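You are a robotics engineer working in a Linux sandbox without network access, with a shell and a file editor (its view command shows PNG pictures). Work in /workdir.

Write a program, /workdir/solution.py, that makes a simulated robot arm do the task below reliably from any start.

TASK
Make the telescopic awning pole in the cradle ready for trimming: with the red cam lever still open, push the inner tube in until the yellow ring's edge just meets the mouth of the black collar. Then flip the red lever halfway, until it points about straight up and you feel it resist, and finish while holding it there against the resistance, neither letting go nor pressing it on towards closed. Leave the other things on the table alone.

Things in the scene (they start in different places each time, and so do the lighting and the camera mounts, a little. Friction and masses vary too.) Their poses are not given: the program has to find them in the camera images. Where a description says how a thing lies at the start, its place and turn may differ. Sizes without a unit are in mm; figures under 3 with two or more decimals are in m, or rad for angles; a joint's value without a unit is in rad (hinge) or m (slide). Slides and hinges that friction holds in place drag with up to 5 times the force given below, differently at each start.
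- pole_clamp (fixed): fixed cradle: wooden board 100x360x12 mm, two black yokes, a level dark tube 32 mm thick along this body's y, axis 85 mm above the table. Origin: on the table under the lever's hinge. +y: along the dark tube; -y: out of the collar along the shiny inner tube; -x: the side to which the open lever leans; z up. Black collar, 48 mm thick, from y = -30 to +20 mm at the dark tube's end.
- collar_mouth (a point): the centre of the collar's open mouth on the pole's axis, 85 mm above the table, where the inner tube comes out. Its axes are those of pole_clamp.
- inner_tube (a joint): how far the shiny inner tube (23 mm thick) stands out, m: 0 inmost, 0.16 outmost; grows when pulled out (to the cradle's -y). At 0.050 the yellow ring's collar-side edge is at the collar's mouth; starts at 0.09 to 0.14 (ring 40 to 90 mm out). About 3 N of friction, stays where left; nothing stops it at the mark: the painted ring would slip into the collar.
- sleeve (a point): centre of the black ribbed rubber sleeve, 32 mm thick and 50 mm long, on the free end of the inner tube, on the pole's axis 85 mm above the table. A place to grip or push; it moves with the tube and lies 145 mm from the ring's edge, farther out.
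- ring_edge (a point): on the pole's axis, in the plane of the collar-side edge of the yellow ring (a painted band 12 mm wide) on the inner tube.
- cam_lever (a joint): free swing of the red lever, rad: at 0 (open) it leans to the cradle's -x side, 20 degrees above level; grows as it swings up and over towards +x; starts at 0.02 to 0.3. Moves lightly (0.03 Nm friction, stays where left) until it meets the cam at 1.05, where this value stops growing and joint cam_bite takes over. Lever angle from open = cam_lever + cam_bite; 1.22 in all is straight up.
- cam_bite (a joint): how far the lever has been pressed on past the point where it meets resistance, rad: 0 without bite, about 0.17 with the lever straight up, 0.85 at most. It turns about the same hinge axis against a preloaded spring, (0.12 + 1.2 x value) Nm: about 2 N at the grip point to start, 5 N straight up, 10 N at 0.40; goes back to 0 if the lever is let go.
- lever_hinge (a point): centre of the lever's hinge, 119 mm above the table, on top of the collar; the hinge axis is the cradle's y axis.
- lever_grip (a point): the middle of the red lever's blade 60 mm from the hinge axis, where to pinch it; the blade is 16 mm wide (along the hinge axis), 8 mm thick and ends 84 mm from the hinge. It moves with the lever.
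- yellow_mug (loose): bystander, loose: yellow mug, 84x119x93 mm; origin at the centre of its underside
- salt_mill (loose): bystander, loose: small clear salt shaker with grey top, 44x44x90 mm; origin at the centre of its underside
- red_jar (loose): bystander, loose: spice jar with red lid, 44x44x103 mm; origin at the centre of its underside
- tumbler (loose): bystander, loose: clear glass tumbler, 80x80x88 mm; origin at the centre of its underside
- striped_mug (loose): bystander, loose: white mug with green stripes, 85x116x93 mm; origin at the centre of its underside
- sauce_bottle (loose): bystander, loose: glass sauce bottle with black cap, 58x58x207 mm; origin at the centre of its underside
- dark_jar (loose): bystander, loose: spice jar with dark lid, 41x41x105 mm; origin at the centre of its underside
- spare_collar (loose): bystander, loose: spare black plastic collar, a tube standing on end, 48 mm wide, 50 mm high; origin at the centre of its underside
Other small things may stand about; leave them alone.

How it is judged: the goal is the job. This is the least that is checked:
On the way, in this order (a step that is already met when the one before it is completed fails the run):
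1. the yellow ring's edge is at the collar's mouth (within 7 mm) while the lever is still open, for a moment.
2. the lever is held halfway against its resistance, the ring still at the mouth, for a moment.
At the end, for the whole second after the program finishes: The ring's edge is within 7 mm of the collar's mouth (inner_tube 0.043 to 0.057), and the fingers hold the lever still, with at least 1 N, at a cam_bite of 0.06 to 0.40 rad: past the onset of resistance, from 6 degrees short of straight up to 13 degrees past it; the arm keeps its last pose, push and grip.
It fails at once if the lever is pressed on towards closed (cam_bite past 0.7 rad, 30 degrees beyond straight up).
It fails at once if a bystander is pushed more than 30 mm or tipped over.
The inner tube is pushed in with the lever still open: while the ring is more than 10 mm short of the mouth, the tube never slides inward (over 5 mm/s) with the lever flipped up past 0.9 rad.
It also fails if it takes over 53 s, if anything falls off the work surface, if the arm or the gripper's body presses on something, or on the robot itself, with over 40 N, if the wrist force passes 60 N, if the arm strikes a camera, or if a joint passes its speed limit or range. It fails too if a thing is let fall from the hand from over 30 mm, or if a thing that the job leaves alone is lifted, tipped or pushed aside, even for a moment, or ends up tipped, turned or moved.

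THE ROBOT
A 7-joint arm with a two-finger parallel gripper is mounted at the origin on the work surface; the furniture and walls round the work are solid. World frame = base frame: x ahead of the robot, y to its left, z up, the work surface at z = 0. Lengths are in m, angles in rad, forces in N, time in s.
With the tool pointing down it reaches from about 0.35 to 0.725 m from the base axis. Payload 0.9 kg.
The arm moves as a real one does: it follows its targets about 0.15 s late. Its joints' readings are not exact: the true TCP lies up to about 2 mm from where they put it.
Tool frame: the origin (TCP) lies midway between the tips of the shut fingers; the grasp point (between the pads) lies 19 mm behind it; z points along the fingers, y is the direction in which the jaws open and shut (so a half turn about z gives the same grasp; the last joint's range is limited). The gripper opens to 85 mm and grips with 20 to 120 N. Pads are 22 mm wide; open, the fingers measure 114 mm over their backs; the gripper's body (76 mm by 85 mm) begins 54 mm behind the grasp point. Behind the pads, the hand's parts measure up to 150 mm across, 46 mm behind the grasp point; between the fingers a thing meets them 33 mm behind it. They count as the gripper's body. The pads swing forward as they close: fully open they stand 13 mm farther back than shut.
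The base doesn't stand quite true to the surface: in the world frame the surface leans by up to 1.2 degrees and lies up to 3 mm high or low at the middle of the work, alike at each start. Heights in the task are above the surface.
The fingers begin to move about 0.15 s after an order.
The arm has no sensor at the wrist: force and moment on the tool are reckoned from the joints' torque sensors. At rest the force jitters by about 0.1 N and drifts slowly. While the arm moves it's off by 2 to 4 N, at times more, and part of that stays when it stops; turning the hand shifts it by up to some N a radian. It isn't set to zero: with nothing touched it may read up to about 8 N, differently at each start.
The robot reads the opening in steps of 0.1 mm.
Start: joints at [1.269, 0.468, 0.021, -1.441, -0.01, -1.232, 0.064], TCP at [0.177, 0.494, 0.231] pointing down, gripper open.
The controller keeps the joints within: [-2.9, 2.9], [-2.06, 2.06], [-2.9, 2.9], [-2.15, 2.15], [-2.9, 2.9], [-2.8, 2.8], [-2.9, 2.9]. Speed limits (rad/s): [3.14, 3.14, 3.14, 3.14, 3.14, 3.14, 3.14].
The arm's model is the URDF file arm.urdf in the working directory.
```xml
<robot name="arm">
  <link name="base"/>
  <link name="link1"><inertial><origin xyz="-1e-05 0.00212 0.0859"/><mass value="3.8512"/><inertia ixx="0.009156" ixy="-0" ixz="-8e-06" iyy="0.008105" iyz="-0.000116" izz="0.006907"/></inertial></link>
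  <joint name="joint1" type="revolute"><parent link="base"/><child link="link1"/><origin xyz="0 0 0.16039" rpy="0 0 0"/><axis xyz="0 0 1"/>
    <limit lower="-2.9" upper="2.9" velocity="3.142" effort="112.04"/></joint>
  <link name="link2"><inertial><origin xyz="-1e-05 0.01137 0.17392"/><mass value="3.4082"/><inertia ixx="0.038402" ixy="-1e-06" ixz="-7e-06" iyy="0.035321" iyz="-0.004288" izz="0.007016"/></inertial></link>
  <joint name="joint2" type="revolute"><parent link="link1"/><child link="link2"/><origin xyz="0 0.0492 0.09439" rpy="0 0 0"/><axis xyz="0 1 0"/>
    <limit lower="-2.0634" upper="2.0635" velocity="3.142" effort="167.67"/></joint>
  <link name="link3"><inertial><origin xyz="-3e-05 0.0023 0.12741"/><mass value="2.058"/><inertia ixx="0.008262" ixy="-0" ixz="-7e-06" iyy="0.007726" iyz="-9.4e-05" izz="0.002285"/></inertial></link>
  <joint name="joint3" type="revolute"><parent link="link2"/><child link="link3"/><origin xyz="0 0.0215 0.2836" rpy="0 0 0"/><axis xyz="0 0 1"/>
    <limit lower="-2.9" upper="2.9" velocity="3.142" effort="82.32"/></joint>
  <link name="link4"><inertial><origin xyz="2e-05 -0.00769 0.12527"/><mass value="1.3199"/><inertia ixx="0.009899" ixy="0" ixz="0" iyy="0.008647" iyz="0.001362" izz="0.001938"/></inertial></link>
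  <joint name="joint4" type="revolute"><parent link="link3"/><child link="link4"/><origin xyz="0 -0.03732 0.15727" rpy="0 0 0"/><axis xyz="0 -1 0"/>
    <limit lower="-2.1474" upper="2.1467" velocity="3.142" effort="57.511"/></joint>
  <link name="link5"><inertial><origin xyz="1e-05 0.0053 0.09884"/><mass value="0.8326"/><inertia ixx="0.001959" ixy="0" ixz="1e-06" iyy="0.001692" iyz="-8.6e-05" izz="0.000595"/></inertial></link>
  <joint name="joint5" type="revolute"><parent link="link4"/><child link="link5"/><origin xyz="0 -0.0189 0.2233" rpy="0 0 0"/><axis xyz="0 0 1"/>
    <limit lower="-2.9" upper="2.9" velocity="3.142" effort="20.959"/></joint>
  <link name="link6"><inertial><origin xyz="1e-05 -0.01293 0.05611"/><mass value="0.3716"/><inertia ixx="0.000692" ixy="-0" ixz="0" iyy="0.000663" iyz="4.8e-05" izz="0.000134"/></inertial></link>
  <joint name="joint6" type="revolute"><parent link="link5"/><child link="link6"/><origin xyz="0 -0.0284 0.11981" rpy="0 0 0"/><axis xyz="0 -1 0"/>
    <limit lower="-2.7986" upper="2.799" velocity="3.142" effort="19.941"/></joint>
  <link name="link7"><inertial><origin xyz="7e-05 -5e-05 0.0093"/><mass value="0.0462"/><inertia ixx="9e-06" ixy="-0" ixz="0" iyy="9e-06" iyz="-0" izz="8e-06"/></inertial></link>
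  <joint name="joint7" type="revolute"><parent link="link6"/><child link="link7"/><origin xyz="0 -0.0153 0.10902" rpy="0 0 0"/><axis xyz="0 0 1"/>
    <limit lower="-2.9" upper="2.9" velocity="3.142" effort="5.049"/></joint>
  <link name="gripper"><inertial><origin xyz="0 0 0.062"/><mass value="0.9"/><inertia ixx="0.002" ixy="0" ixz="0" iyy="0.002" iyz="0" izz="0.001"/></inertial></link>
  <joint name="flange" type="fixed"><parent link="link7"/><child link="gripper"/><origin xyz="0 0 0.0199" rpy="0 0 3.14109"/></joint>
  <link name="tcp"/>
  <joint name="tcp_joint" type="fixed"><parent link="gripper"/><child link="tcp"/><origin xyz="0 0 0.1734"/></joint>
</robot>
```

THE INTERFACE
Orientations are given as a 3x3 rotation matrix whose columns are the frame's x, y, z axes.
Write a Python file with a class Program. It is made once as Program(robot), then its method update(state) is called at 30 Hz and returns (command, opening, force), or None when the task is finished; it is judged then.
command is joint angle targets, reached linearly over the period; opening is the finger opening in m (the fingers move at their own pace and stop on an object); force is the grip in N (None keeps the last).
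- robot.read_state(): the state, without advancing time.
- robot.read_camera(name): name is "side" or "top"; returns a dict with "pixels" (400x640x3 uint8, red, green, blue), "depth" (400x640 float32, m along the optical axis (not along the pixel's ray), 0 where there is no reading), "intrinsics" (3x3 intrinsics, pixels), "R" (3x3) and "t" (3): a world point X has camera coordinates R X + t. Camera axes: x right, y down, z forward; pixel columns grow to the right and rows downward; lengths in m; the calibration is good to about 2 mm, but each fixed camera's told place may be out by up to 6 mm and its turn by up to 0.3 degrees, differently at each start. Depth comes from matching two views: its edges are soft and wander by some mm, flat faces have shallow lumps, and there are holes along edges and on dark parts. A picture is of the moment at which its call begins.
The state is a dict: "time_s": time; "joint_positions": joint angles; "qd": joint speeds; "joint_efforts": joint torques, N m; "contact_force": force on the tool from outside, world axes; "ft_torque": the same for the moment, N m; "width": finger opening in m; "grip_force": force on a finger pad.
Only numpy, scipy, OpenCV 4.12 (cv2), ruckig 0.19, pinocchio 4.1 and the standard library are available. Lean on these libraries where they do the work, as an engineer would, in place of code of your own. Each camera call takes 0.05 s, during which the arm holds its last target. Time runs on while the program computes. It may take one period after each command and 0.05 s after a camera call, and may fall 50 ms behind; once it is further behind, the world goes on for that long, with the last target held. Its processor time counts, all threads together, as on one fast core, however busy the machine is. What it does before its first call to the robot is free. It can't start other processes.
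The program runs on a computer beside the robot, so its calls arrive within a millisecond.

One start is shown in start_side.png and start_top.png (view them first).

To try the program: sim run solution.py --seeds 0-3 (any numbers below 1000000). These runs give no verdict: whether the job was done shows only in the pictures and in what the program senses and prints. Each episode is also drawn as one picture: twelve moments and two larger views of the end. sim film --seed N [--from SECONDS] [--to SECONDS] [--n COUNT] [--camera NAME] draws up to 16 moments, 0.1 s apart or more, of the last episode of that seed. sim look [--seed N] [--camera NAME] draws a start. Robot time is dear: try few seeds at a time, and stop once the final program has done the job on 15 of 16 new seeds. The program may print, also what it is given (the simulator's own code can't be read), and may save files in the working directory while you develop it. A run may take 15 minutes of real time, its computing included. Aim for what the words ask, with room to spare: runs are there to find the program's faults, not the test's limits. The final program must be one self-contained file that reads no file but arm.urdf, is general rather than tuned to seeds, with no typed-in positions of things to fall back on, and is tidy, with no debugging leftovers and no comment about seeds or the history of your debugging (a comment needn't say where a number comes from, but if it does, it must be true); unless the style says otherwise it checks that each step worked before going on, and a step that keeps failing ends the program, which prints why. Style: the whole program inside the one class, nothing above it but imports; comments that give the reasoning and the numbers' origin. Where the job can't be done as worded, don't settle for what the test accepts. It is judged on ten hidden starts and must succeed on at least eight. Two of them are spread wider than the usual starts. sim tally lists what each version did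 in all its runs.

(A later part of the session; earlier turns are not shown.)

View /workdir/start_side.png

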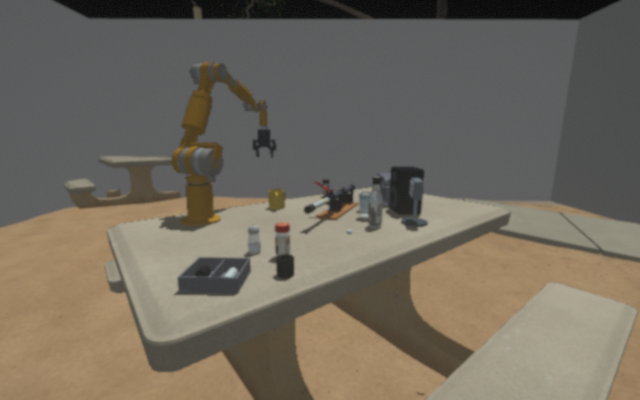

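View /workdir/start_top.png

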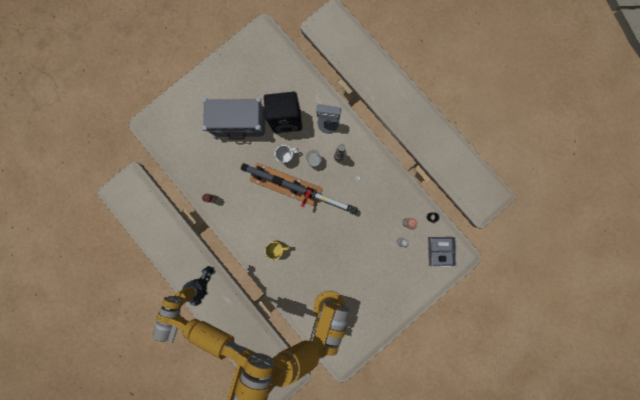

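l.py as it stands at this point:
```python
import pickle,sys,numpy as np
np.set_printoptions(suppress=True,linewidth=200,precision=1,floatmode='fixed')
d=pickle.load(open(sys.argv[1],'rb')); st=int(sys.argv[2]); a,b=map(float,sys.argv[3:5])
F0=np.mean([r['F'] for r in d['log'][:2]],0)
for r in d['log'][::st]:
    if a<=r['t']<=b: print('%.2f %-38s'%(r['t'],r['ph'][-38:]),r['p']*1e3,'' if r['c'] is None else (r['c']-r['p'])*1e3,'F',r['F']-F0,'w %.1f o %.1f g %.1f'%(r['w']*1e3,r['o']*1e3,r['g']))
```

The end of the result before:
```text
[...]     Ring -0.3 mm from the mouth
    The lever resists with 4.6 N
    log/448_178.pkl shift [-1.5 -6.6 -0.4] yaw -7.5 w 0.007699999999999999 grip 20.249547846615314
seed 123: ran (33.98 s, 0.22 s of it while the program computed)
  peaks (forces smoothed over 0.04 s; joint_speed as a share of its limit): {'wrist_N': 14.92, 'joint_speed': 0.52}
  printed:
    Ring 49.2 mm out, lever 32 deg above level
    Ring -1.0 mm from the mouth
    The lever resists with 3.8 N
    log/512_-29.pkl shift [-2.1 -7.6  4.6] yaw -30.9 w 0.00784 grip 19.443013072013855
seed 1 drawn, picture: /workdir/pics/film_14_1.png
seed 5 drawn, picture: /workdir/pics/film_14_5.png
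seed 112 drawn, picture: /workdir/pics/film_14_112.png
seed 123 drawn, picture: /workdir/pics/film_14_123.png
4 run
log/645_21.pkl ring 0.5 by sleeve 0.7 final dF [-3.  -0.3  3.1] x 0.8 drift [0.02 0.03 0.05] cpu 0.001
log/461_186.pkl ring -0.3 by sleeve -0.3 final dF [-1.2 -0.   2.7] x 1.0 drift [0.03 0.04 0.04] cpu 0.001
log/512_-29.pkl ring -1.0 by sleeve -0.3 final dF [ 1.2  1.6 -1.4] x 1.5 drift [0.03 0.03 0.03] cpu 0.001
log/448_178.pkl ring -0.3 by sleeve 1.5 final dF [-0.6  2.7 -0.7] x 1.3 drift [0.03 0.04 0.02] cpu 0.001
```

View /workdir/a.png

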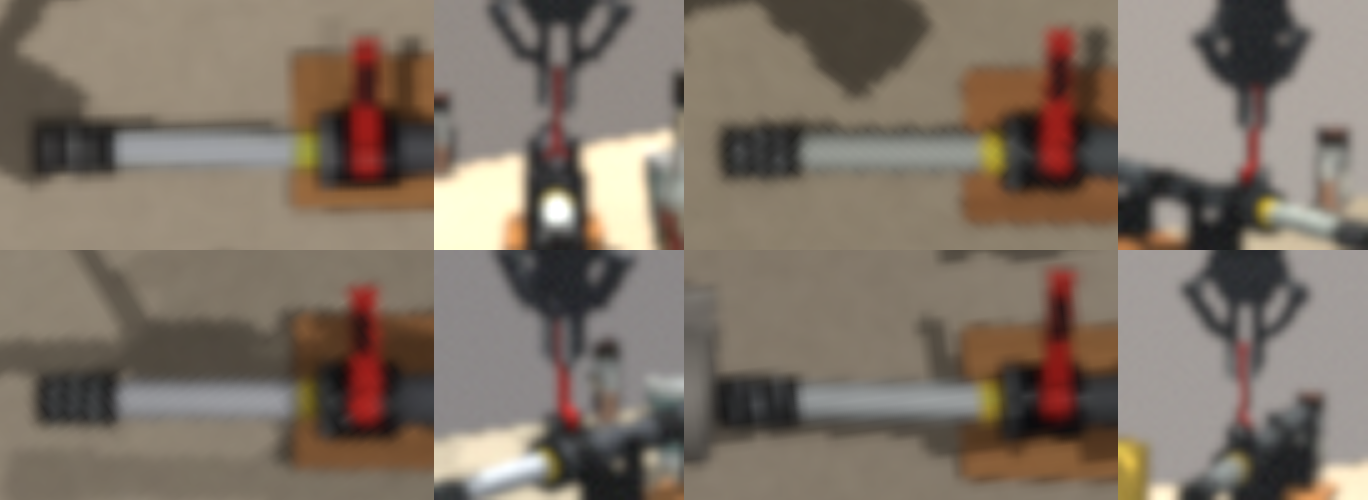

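```bash
cd /workdir; python3 l.py log/448_178.pkl 4 4 26 | cut -c1-170
```

```text
4.04 set_tube/approach/move/follow          [  -0.3 -218.4   91.2] [ 0.3  0.6 -6.2] F [ 1.1  0.3 -0.5] w 70.0 o 70.0 g 0.0
4.17 set_tube/pinch/wait                    [  -0.1 -218.6   86.2] [ 0.1  0.9 -1.6] F [ 2.3 -0.1  1.3] w 70.0 o 70.0 g 0.0
4.31 set_tube/pinch/wait                    [   0.1 -218.3   85.1] [-0.1  0.5 -0.4] F [ 2.7 -0.7  1.5] w 70.0 o 70.0 g 0.0
4.44 set_tube/pinch/wait                    [   0.2 -218.0   84.9] [-0.2  0.2 -0.3] F [ 2.9 -0.4  1.4] w 70.0 o 70.0 g 0.0
4.58 set_tube/pinch/mean_force              [   0.1 -217.8   84.8] [-0.1  0.0 -0.2] F [ 2.6 -0.4  1.2] w 70.0 o 70.0 g 0.0
4.71 set_tube/pinch                         [   0.0 -217.7   84.7] [-0.0 -0.0 -0.1] F [ 2.6 -0.5  1.2] w 70.0 o 68.3 g 0.0
4.84 set_tube/pinch                         [   0.0 -217.7   84.7] [-0.0 -0.0 -0.0] F [ 2.7 -0.6  1.3] w 69.4 o 65.0 g 0.0
4.97 set_tube/pinch                         [   0.0 -217.7   84.6] [-0.0 -0.0 -0.0] F [ 2.7 -0.9  1.1] w 66.1 o 61.7 g 0.0
5.11 set_tube/pinch                         [   0.0 -217.7   84.6] [-0.0 -0.0 -0.0] F [ 2.7 -0.8  0.9] w 62.9 o 58.3 g 0.0
5.24 set_tube/pinch                         [   0.0 -217.7   84.6] [-0.0 -0.0  0.0] F [ 2.9 -0.9  1.0] w 59.5 o 55.0 g 0.0
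5.38 set_tube/pinch                         [   0.0 -217.7   84.6] [-0.0 -0.0 -0.0] F [ 2.6 -0.8  0.9] w 56.1 o 51.7 g 0.0
5.51 set_tube/pinch                         [   0.0 -217.7   84.6] [-0.0 -0.0 -0.0] F [ 2.5 -0.7  0.8] w 52.8 o 48.3 g 0.0
5.64 set_tube/pinch                         [   0.0 -217.7   84.6] [-0.0 -0.0  0.0] F [ 2.5 -0.7  0.8] w 49.4 o 45.0 g 0.0
5.78 set_tube/pinch                         [  -0.0 -217.7   84.6] [ 0.0 -0.0 -0.0] F [ 2.6 -0.5  0.9] w 46.1 o 41.7 g 0.0
5.91 set_tube/pinch                         [   0.0 -217.7   84.6] [-0.0 -0.0 -0.0] F [ 2.7 -0.6  0.9] w 42.8 o 38.3 g 0.0
6.04 set_tube/pinch                         [   0.0 -217.7   84.6] [-0.0 -0.0 -0.0] F [ 2.6 -0.4  1.0] w 39.5 o 35.0 g 0.0
6.17 set_tube/pinch                         [   0.0 -217.7   84.6] [-0.0 -0.0 -0.0] F [ 2.6 -0.5  0.9] w 36.1 o 31.7 g 0.0
6.31 set_tube/pinch/move/follow             [  -0.9 -217.8   84.3] [0.8 0.1 0.3] F [-2.7 -0.3  5.1] w 32.9 o 34.4 g 2.1
6.44 set_tube/pinch/move/follow             [  -1.2 -217.8   84.2] [0.3 0.1 0.4] F [ 1.0 -1.1  1.6] w 34.3 o 34.4 g 0.0
6.58 set_tube/pinch/move/follow             [  -0.9 -217.8   84.2] [-0.3  0.0  0.4] F [ 1.5 -0.4  1.4] w 34.4 o 34.4 g 0.0
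6.71 set_tube/pinch/wait                    [  -1.1 -217.8   84.0] [-0.1  0.1  0.6] F [ 1.3 -0.8  0.9] w 34.4 o 34.4 g 0.0
6.84 set_tube/pinch/wait                    [  -1.4 -217.8   83.9] [0.2 0.1 0.7] F [ 1.5 -0.9  0.9] w 34.4 o 34.4 g 0.0
6.97 set_tube/pinch/mean_force              [  -1.5 -217.8   83.9] [0.3 0.1 0.7] F [ 1.9 -0.8  1.1] w 34.4 o 34.4 g 0.0
7.11 set_tube/pinch                         [  -1.5 -217.7   83.9] [ 0.3 -0.1  0.7] F [ 1.9 -0.6  1.1] w 34.4 o 31.1 g 0.0
7.24 set_tube/pinch/wait                    [  -1.5 -217.7   84.0] [ 0.3 -0.1  0.6] F [ 1.9 -0.3  1.1] w 32.2 o 0.0 g 0.0
7.38 set_tube/pinch/wait                    [  -1.5 -217.7   84.2] [ 0.3 -0.1  0.4] F [ 2.4 -0.6 -1.9] w 30.9 o 0.0 g 40.9
7.51 set_tube/pinch/wait                    [  -1.5 -217.7   84.2] [ 0.3 -0.1  0.4] F [ 2.8 -0.7 -2.7] w 30.9 o 0.0 g 40.8
7.64 set_tube/pinch/wait                    [  -1.5 -217.7   84.3] [ 0.3 -0.1  0.4] F [ 3.1 -0.7 -4.3] w 30.9 o 0.0 g 40.6
7.78 set_tube/slide/follow                  [  -1.5 -217.7   84.3] [0.3 0.1 0.3] F [ 3.3 -1.0 -5.5] w 30.9 o 0.0 g 40.5
7.91 set_tube/slide/follow                  [  -1.5 -217.7   84.3] [0.2 1.5 0.3] F [ 3.5 -2.2 -6.5] w 30.9 o 0.0 g 40.4
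8.04 set_tube/slide/follow                  [  -1.5 -217.6   84.3] [0.2 5.1 0.3] F [  3.9 -10.1  -8.7] w 30.9 o 0.0 g 40.4
8.18 set_tube/slide/follow                  [  -1.5 -215.6   84.4] [0.3 9.0 0.2] F [  4.2 -10.5 -13.4] w 30.9 o 0.0 g 40.7
8.31 set_tube/slide/follow                  [  -1.5 -210.5   84.4] [ 0.3 11.2  0.0] F [  7.0 -10.5 -15.7] w 30.9 o 0.0 g 40.7
8.44 set_tube/slide/follow                  [  -1.6 -203.7   84.3] [ 0.4 12.2 -0.1] F [  9.2 -10.6 -16.3] w 30.9 o 0.0 g 40.9
8.57 set_tube/slide/follow                  [  -1.6 -196.1   84.4] [ 0.5 11.6 -0.5] F [ 11.6 -10.1 -24.0] w 30.9 o 0.0 g 41.6
8.71 set_tube/slide/follow                  [  -1.6 -188.9   84.4] [ 0.6  9.7 -0.8] F [  9.1 -10.6 -20.0] w 30.8 o 0.0 g 42.2
8.84 set_tube/slide/follow                  [  -1.5 -183.0   84.3] [ 0.6  7.0 -0.9] F [  6.6 -10.2 -12.9] w 30.8 o 0.0 g 42.9
8.97 set_tube/slide/follow                  [  -1.5 -179.3   84.3] [ 0.6  4.3 -1.0] F [  7.1 -10.4 -12.8] w 30.8 o 0.0 g 43.0
9.11 set_tube/slide/wait                    [  -1.5 -177.7   84.2] [ 0.6  2.7 -1.0] F [  7.2 -10.1 -12.7] w 30.8 o 0.0 g 43.1
9.24 set_tube/slide/wait                    [  -1.5 -177.3   84.2] [ 0.6  2.3 -1.0] F [  6.9  -9.8 -11.8] w 30.8 o 0.0 g 43.1
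9.38 set_tube/slide/move/follow             [  -1.5 -177.3   84.2] [ 0.6  2.3 -1.0] F [  6.8  -9.7 -11.8] w 30.8 o 0.0 g 43.1
9.51 set_tube/slide/move/follow             [  -1.5 -177.3   84.2] [ 0.6  3.5 -1.0] F [  7.0 -10.0 -11.7] w 30.8 o 0.0 g 43.1
9.64 set_tube/slide/move/follow             [  -1.5 -176.5   84.2] [ 0.6  3.9 -1.0] F [  6.7 -10.0 -11.7] w 30.8 o 0.0 g 43.1
9.78 set_tube/release/wait                  [  -1.5 -175.3   84.2] [ 0.6  2.7 -1.0] F [  6.9 -10.8 -11.1] w 30.8 o 60.0 g 43.2
9.91 set_tube/release/wait                  [  -1.6 -174.5   84.3] [ 0.7  1.9 -1.1] F [ 0.9 -2.2  0.3] w 36.8 o 60.0 g 0.0
10.04 set_tube/release/wait                  [  -1.1 -173.4   84.8] [ 0.1  0.8 -1.6] F [0.3 0.6 0.4] w 56.4 o 60.0 g 0.0
10.18 set_tube/release/wait                  [  -0.9 -172.9   84.2] [-0.1  0.3 -1.1] F [1.2 0.2 0.5] w 60.1 o 60.0 g 0.0
10.31 set_tube/stand_aside/rise/move/follow  [  -1.0 -172.8   83.6] [ 0.0  0.2 -0.4] F [0.5 0.8 0.6] w 60.1 o 60.0 g 0.0
10.44 set_tube/stand_aside/rise/move/follow  [  -1.0 -172.8   83.5] [0.0 0.2 3.4] F [0.6 0.8 0.6] w 60.1 o 60.0 g 0.0
10.57 set_tube/stand_aside/rise/move/follow  [  -2.0 -172.7   84.3] [ 1.0  0.1 16.4] F [ 1.3  0.6 -0.2] w 60.1 o 60.0 g 0.0
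10.71 set_tube/stand_aside/rise/move/follow  [  -2.3 -172.6   95.2] [ 1.3 -0.0 31.0] F [ 1.0  0.7 -1.1] w 60.1 o 60.0 g 0.0
10.84 set_tube/stand_aside/rise/move/follow  [  -1.8 -172.4  117.9] [ 0.9 -0.2 42.3] F [1.1 0.6 0.7] w 60.1 o 60.0 g 0.0
10.97 set_tube/stand_aside/rise/move/follow  [  -1.4 -172.2  149.4] [ 0.5 -0.4 47.2] F [ 0.9 -0.3 -0.1] w 60.1 o 60.0 g 0.0
11.11 set_tube/stand_aside/rise/move/follow  [  -1.0 -171.9  185.2] [ 0.0 -0.7 43.7] F [ 2.8 -1.8 -0.0] w 60.1 o 60.0 g 0.0
11.24 set_tube/stand_aside/rise/move/follow  [  -0.6 -171.7  218.8] [-0.3 -0.9 32.9] F [2.2 0.2 1.8] w 60.1 o 60.0 g 0.0
11.38 set_tube/stand_aside/rise/move/follow  [  -0.6 -171.5  244.4] [-0.4 -1.1 18.3] F [ 0.6 -0.6  1.2] w 60.1 o 60.0 g 0.0
11.51 set_tube/stand_aside/rise/move/follow  [  -0.6 -171.5  258.8] [-0.3 -1.2  5.8] F [ 1.2 -0.7  0.8] w 60.1 o 60.0 g 0.0
11.64 set_tube/stand_aside/travel            [  -1.0 -171.5  263.3] [ 0.1 -1.1  1.4] F [0.9 0.4 0.1] w 60.1 o 60.0 g 0.0
11.78 set_tube/stand_aside/travel            [  -0.6 -176.7  263.9] [-0.4  4.1  0.7] F [1.3 0.1 0.8] w 60.1 o 60.0 g 0.0
11.91 set_tube/stand_aside/travel            [   2.1 -201.1  264.2] [-3.1 28.5  0.4] F [0.5 0.5 0.7] w 60.1 o 60.0 g 0.0
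12.04 set_tube/stand_aside/travel            [   3.3 -241.2  264.5] [-4.3 68.6  0.1] F [ 1.2 -0.1 -0.2] w 60.1 o 60.0 g 0.0
12.18 set_tube/stand_aside/travel            [   1.2 -275.9  264.7] [ -2.1 103.3  -0.1] F [ 1.6 -1.1 -0.2] w 60.1 o 60.0 g 0.0
12.31 set_tube/stand_aside/wait              [  -0.5 -290.0  264.9]  F [ 0.8 -1.5 -0.8] w 60.1 o 60.0 g 0.0
12.64 raise_lever/approach/travel            [  -0.6 -291.5  265.3]  F [ 0.4 -0.8 -0.2] w 60.1 o 54.0 g 0.0
12.78 raise_lever/approach/travel            [  -0.5 -291.6  265.4]  F [ 0.5 -0.9 -0.4] w 58.7 o 54.0 g 0.0
12.91 raise_lever/approach/travel            [  -0.1 -288.5  265.4]  F [-0.1 -1.6  0.4] w 54.0 o 54.0 g 0.0
13.04 raise_lever/approach/travel            [   2.3 -272.7  265.7]  F [ 2.4 -0.7  0.4] w 54.0 o 54.0 g 0.0
13.18 raise_lever/approach/travel            [   4.8 -242.8  266.1]  F [ 1.1 -2.3  0.2] w 54.0 o 54.0 g 0.0
13.31 raise_lever/approach/travel            [   4.8 -200.3  266.8]  F [ 0.9  0.5 -0.6] w 54.0 o 54.0 g 0.0
13.44 raise_lever/approach/travel            [  -0.7 -150.2  266.7]  F [ 1.0 -0.4  0.4] w 54.0 o 54.0 g 0.0
13.57 raise_lever/approach/travel            [-12.6 -99.9 266.6]  F [0.1 0.2 0.1] w 54.0 o 54.0 g 0.0
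13.71 raise_lever/approach/travel            [-28.3 -56.6 266.6]  F [ 0.5 -0.8  0.3] w 54.0 o 54.0 g 0.0
13.84 raise_lever/approach/travel            [-43.2 -25.2 266.7]  F [0.3 0.2 1.8] w 54.0 o 54.0 g 0.0
13.97 raise_lever/approach/travel            [-53.2  -7.4 266.8]  F [ 0.0 -0.2  1.4] w 54.0 o 54.0 g 0.0
14.11 raise_lever/approach/wait              [-56.9  -1.1 266.6] [-0.7  1.1 -2.0] F [ 1.6 -1.2  1.8] w 54.0 o 54.0 g 0.0
14.24 raise_lever/approach/move/follow       [-57.4  -0.3 265.6] [-0.2  0.3 -2.2] F [ 2.3 -0.6  2.0] w 54.0 o 54.0 g 0.0
14.38 raise_lever/approach/move/follow       [-57.4  -0.1 264.6] [-0.2  0.1 -8.4] F [ 1.2 -0.5  1.9] w 54.0 o 54.0 g 0.0
14.51 raise_lever/approach/move/follow       [-56.3   1.0 259.6] [ -1.3  -1.0 -18.1] F [ 0.2 -0.3  1.8] w 54.0 o 54.0 g 0.0
14.64 raise_lever/approach/move/follow       [-57.0   0.7 245.9] [ -0.6  -0.7 -25.3] F [-1.3 -0.5  0.9] w 54.0 o 54.0 g 0.0
14.78 raise_lever/approach/move/follow       [-57.2   0.7 226.7] [ -0.5  -0.7 -29.6] F [0.8 0.2 1.9] w 54.0 o 54.0 g 0.0
14.91 raise_lever/approach/move/follow       [-57.3   0.8 203.9] [ -0.3  -0.8 -28.8] F [-0.1 -0.7  0.4] w 54.0 o 54.0 g 0.0
15.04 raise_lever/approach/move/follow       [-57.6   0.8 181.4] [ -0.1  -0.8 -22.9] F [ 0.3  0.8 -0.2] w 54.0 o 54.0 g 0.0
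15.18 raise_lever/approach/move/follow       [-57.9   0.7 163.3] [  0.2  -0.7 -13.7] F [-1.4 -0.8  1.4] w 54.0 o 54.0 g 0.0
15.31 raise_lever/approach/move/follow       [-58.0   0.6 152.1] [ 0.4 -0.6 -4.9] F [-0.7 -0.2  0.4] w 54.0 o 54.0 g 0.0
15.44 raise_lever/pinch/wait                 [-57.9   0.5 148.1] [ 0.3 -0.5 -0.9] F [-0.1  0.2  0.3] w 54.0 o 54.0 g 0.0
15.57 raise_lever/pinch/wait                 [-57.7   0.5 147.6] [ 0.1 -0.5 -0.4] F [-0.3 -0.0  0.5] w 54.0 o 54.0 g 0.0
15.71 raise_lever/pinch/mean_force           [-57.7   0.5 147.6] [ 0.1 -0.5 -0.3] F [-0.3  0.4  0.7] w 54.0 o 54.0 g 0.0
15.84 raise_lever/pinch/mean_force           [-57.7   0.4 147.5] [ 0.1 -0.4 -0.3] F [-0.2  0.6  0.9] w 54.0 o 54.0 g 0.0
15.97 raise_lever/pinch                      [-57.8   0.4 147.2] [ 0.2 -0.4 -0.0] F [-0.4  0.3  1.0] w 54.0 o 50.7 g 0.0
16.11 raise_lever/pinch                      [-57.9   0.4 147.2] [ 0.2 -0.4  0.0] F [-0.5 -0.1  0.8] w 51.8 o 47.3 g 0.0
16.24 raise_lever/pinch                      [-57.8   0.3 147.2] [ 0.2 -0.3 -0.0] F [-0.3  0.0  0.9] w 48.4 o 44.0 g 0.0
16.38 raise_lever/pinch                      [-57.7   0.2 147.2] [ 0.1 -0.2  0.0] F [-0.2 -0.0  1.4] w 45.1 o 40.7 g 0.0
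16.51 raise_lever/pinch                      [-57.7   0.1 147.2] [ 0.0 -0.1  0.0] F [-0.4 -0.4  1.2] w 41.7 o 37.3 g 0.0
16.64 raise_lever/pinch                      [-57.6   0.0 147.2] [ 0.0 -0.0  0.0] F [-0.4 -0.7  1.2] w 38.5 o 34.0 g 0.0
16.77 raise_lever/pinch                      [-57.6   0.0 147.2] [-0.0 -0.0  0.0] F [-0.5 -0.5  1.2] w 35.1 o 30.7 g 0.0
16.91 raise_lever/pinch                      [-57.6   0.0 147.2] [ 0.0 -0.0  0.0] F [-0.4 -0.4  1.4] w 31.8 o 27.3 g 0.0
17.04 raise_lever/pinch/move/follow          [-57.7  -0.1 147.2] [0.0 0.1 0.0] F [-1.0 -2.2  2.3] w 28.4 o 28.4 g 1.1
17.18 raise_lever/pinch/move/follow          [-58.0  -1.4 146.8] [0.3 0.3 0.4] F [-2.2 -5.4  3.0] w 25.2 o 28.4 g 2.2
17.31 raise_lever/pinch/move/follow          [-57.5  -1.7 146.8] [-0.1 -2.2  0.4] F [-0.4 -0.8  1.8] w 28.4 o 28.4 g 0.0
17.44 raise_lever/pinch/move/follow          [-57.3  -3.7 146.2] [-0.4 -2.2  1.0] F [-0.7 -0.2  0.6] w 28.4 o 28.4 g 0.0
17.57 raise_lever/pinch/wait                 [-57.5  -6.2 145.8] [-0.1  0.0  1.4] F [-0.9 -0.9  0.3] w 28.4 o 28.4 g 0.0
17.71 raise_lever/pinch/wait                 [-57.3  -6.9 146.6] [-0.3  0.7  0.6] F [ 0.1 -0.6  0.7] w 28.4 o 28.4 g 0.0
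17.84 raise_lever/pinch/wait                 [-57.2  -6.9 147.0] [-0.4  0.7  0.2] F [ 0.1 -0.8  0.6] w 28.4 o 28.4 g 0.0
17.98 raise_lever/pinch                      [-57.3  -6.8 147.2] [-0.3  0.6  0.1] F [ 0.2 -1.2  0.2] w 28.4 o 27.6 g 0.0
18.11 raise_lever/pinch                      [-57.4  -6.6 147.2] [-0.2  0.4  0.0] F [ 0.5 -1.2  0.4] w 28.4 o 24.3 g 0.0
18.24 raise_lever/pinch                      [-57.5  -6.3 147.2] [-0.1  0.1  0.0] F [ 0.3 -1.4  0.1] w 25.3 o 20.9 g 0.0
18.38 raise_lever/pinch                      [-57.6  -6.3 147.2] [-0.1  0.1 -0.0] F [ 0.1 -1.4 -0.3] w 22.0 o 17.6 g 0.0
18.51 raise_lever/pinch                      [-57.6  -6.3 147.2] [-0.0  0.0  0.0] F [ 0.1 -1.4 -0.1] w 18.8 o 14.3 g 0.0
18.64 raise_lever/pinch/wait                 [-57.7  -6.5 147.2] [0.1 0.3 0.1] F [ 0.6 -5.1  0.6] w 15.7 o 0.0 g 19.7
18.77 raise_lever/pinch/wait                 [-57.7  -6.6 147.1] [0.1 0.4 0.1] F [ 0.7 -2.9  0.6] w 15.7 o 0.0 g 19.6
18.91 raise_lever/pinch/wait                 [-57.7  -6.6 147.1] [0.1 0.4 0.1] F [ 0.5 -2.9  0.6] w 15.7 o 0.0 g 19.6
19.04 raise_lever/pinch/wait                 [-57.7  -6.6 147.1] [0.1 0.4 0.1] F [ 0.6 -2.8  0.6] w 15.7 o 0.0 g 19.6
19.18 raise_lever/follow                     [-57.7  -6.6 147.1] [0.1 0.4 0.2] F [ 0.7 -2.8  0.6] w 15.7 o 0.0 g 19.6
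19.31 raise_lever/follow                     [-57.7  -6.6 147.1] [0.5 0.4 0.9] F [ 0.5 -2.8  0.6] w 15.7 o 0.0 g 19.6
19.44 raise_lever/follow                     [-57.7  -6.6 147.3] [1.3 0.4 2.3] F [ 1.0 -2.4 -0.1] w 15.7 o 0.0 g 19.5
19.57 raise_lever/follow                     [-57.3  -6.8 148.1] [2.4 0.6 3.9] F [ 4.6 -0.8 -7.2] w 15.7 o 0.0 g 19.5
19.71 raise_lever/follow                     [-56.1  -6.8 150.3] [3.4 0.6 5.0] F [ 4.8  0.3 -8.9] w 15.7 o 0.0 g 19.7
19.84 raise_lever/follow                     [-54.0  -6.8 153.7] [4.3 0.6 5.4] F [ 2.4  0.0 -8.8] w 15.7 o 0.0 g 20.0
19.98 raise_lever/follow                     [-51.3  -6.8 157.6] [5.2 0.6 5.6] F [ 0.9 -0.3 -8.1] w 15.7 o 0.0 g 20.4
20.11 raise_lever/follow                     [-48.0  -6.8 161.6] [6.0 0.6 5.4] F [ 1.3 -1.1 -7.6] w 15.7 o 0.0 g 20.8
20.24 raise_lever/follow                     [-44.1  -6.7 165.5] [6.5 0.5 4.7] F [-0.3 -1.3 -7.4] w 15.7 o 0.0 g 21.3
20.38 raise_lever/follow                     [-39.5  -6.7 169.6] [6.0 0.5 3.3] F [-0.8 -2.8 -9.8] w 15.7 o 0.0 g 21.6
20.51 raise_lever/follow                     [-34.9  -6.6 173.2] [4.8 0.4 1.6] F [  0.2  -3.5 -13.3] w 15.7 o 0.0 g 21.7
20.64 raise_lever/follow                     [-31.9  -6.6 175.0] [4.4 0.4 1.0] F [-3.6 -3.6 -8.8] w 15.7 o 0.0 g 22.4
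20.77 raise_lever/follow                     [-29.5  -6.5 176.3] [3.6 0.3 0.4] F [-5.6 -3.9 -3.4] w 15.7 o 0.0 g 23.1
20.91 raise_lever/follow                     [-27.6  -6.5 177.1] [ 2.4  0.3 -0.1] F [-5.6 -3.8 -3.6] w 15.7 o 0.0 g 23.3
21.04 raise_lever/follow                     [-26.7  -6.5 177.6] [ 1.6  0.3 -0.5] F [-5.9 -4.0 -3.9] w 15.7 o 0.0 g 23.3
21.18 raise_lever/wait                       [-26.5  -6.5 177.7] [ 1.4  0.3 -0.6] F [-5.8 -3.2 -3.9] w 15.7 o 0.0 g 23.3
21.31 raise_lever/wait                       [-26.5  -6.5 177.7] [ 1.4  0.3 -0.6] F [-5.9 -3.2 -4.1] w 15.7 o 0.0 g 23.3
21.44 raise_lever/release/wait               [-26.5  -6.5 177.7] [ 1.4  0.3 -0.6] F [-5.8 -3.3 -4.1] w 15.7 o 54.0 g 23.3
21.57 raise_lever/release/wait               [-24.8  -5.4 178.4] [-0.3 -0.9 -1.4] F [ 2.1  1.6 -0.0] w 21.6 o 54.0 g 0.0
21.71 raise_lever/release/wait               [-23.2  -4.3 179.4] [-1.9 -1.9 -2.3] F [ 0.4  0.8 -0.0] w 41.4 o 54.0 g 0.0
21.84 raise_lever/release/wait               [-23.2  -4.4 179.1] [-1.9 -1.8 -2.1] F [ 1.0  1.0 -0.3] w 54.0 o 54.0 g 0.0
21.98 hold_lever/approach/rise/move/follow   [-23.7  -4.9 178.4] [-1.4 -1.3 -1.3] F [0.8 0.7 0.6] w 54.0 o 54.0 g 0.0
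22.11 hold_lever/approach/rise/move/follow   [-24.4  -5.4 177.7] [-0.7 -0.8  5.6] F [ 0.7  0.2 -0.4] w 54.0 o 54.0 g 0.0
22.24 hold_lever/approach/rise/move/follow   [-26.6  -6.9 178.9] [ 1.5  0.7 24.7] F [-1.4 -1.3 -2.0] w 54.0 o 54.0 g 0.0
22.38 hold_lever/approach/rise/move/follow   [-26.5  -7.3 195.1] [ 1.4  1.1 36.3] F [ 0.7 -0.2 -1.7] w 54.0 o 54.0 g 0.0
22.51 hold_lever/approach/rise/move/follow   [-25.5  -7.3 221.1] [ 0.4  1.1 33.4] F [0.2 0.3 0.5] w 54.0 o 54.0 g 0.0
22.64 hold_lever/approach/rise/move/follow   [-24.7  -7.2 245.8] [-0.4  1.0 18.3] F [0.1 1.1 1.7] w 54.0 o 54.0 g 0.0
22.77 hold_lever/approach/travel             [-24.6  -7.0 259.4] [-0.5  0.8  5.2] F [ 0.5 -0.7  0.6] w 54.0 o 85.0 g 0.0
22.91 hold_lever/approach/travel             [-25.0  -7.0 262.8] [-0.1  0.7  1.8] F [-0.7 -1.0  1.2] w 55.4 o 85.0 g 0.0
23.04 hold_lever/approach/travel             [-25.1  -6.8 263.6] [-0.0  0.6  1.1] F [-0.6 -1.7  0.8] w 73.9 o 85.0 g 0.0
23.18 hold_lever/approach/travel             [-24.8  -6.5 264.2] [-0.3  0.3  0.5] F [ 1.0 -0.8  0.5] w 85.0 o 85.0 g 0.0
23.31 hold_lever/approach/travel             [-24.6  -6.1 264.9] [-0.5 -0.2 -0.3] F [-0.1 -0.9  0.6] w 85.0 o 85.0 g 0.0
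23.44 hold_lever/approach/travel             [-24.0  -5.8 266.1] [-1.1 -0.4 -1.4] F [-0.1 -1.1 -0.4] w 85.0 o 85.0 g 0.0
23.57 hold_lever/approach/travel             [-22.9  -5.8 266.7] [-2.2 -0.4 -2.1] F [-1.4 -1.0 -0.4] w 85.0 o 85.0 g 0.0
23.71 hold_lever/approach/travel             [-21.8  -5.8 266.7] [-3.3 -0.4 -2.1] F [ 0.1 -0.1  0.1] w 85.0 o 85.0 g 0.0
23.84 hold_lever/approach/travel             [-20.5  -5.9 266.7] [-4.6 -0.3 -2.1] F [0.9 0.0 0.3] w 85.0 o 85.0 g 0.0
23.98 hold_lever/approach/travel             [-19.2  -5.9 266.7] [-5.9 -0.3 -2.0] F [-0.5 -2.1 -0.3] w 85.0 o 85.0 g 0.0
24.11 hold_lever/approach/travel             [-18.1  -6.0 266.7] [-7.0 -0.2 -2.0] F [ 0.3 -0.1  0.8] w 85.0 o 85.0 g 0.0
24.24 hold_lever/approach/travel             [-17.3  -6.0 266.6] [-7.8 -0.2 -2.0] F [ 2.3 -0.2  0.7] w 85.0 o 85.0 g 0.0
24.38 hold_lever/approach/travel             [-16.7  -6.0 266.6] [-8.4 -0.2 -2.0] F [-0.6 -0.9  0.7] w 85.0 o 85.0 g 0.0
24.51 hold_lever/approach/travel             [-16.3  -6.1 266.6] [-8.8 -0.1 -2.0] F [-0.4 -0.9  1.0] w 85.0 o 85.0 g 0.0
24.64 hold_lever/approach/wait               [-16.1  -6.2 266.1] [ 0.4 -0.4 -1.4] F [ 1.3 -0.0  0.5] w 85.0 o 85.0 g 0.0
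24.77 hold_lever/approach/move/follow        [-15.9  -6.3 265.2] [ 0.2 -0.2 -2.4] F [ 0.6  0.4 -0.2] w 85.0 o 85.0 g 0.0
24.91 hold_lever/approach/move/follow        [-15.7  -6.3 264.3] [ -0.3  -0.2 -10.7] F [-0.3  0.1 -0.6] w 85.0 o 85.0 g 0.0
25.04 hold_lever/approach/move/follow        [-14.7  -5.6 257.4] [ -1.8  -1.0 -21.2] F [ 0.8 -1.1  0.6] w 85.0 o 85.0 g 0.0
25.18 hold_lever/approach/move/follow        [-15.7  -6.1 241.4] [ -1.3  -0.5 -26.3] F [ 0.9 -0.8  0.3] w 85.0 o 85.0 g 0.0
25.31 hold_lever/approach/move/follow        [-16.3  -6.2 221.3] [ -1.1  -0.4 -25.0] F [0.6 0.5 0.5] w 85.0 o 85.0 g 0.0
25.44 hold_lever/approach/move/follow        [-17.1  -6.4 201.8] [ -0.7  -0.1 -16.9] F [ 0.7 -1.4  0.9] w 85.0 o 85.0 g 0.0
25.57 hold_lever/approach/move/follow        [-17.7  -6.6 188.1] [-0.2  0.0 -6.5] F [ 0.8 -0.0 -1.0] w 85.0 o 85.0 g 0.0
25.71 hold_lever/move/follow                 [-17.8  -6.7 182.7] [ 0.3  0.1 -1.1] F [-0.1 -0.0 -1.3] w 85.0 o 85.0 g 0.0
25.84 hold_lever/move/follow                 [-17.6  -6.5 181.9] [ 2.8 -0.1 -0.3] F [ 0.1  0.3 -0.9] w 85.0 o 85.0 g 0.0
25.98 hold_lever/move/follow                 [-17.1  -6.5 180.8] [ 7.6 -0.0  0.8] F [-0.1 -0.5  0.3] w 85.0 o 85.0 g 0.0
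```

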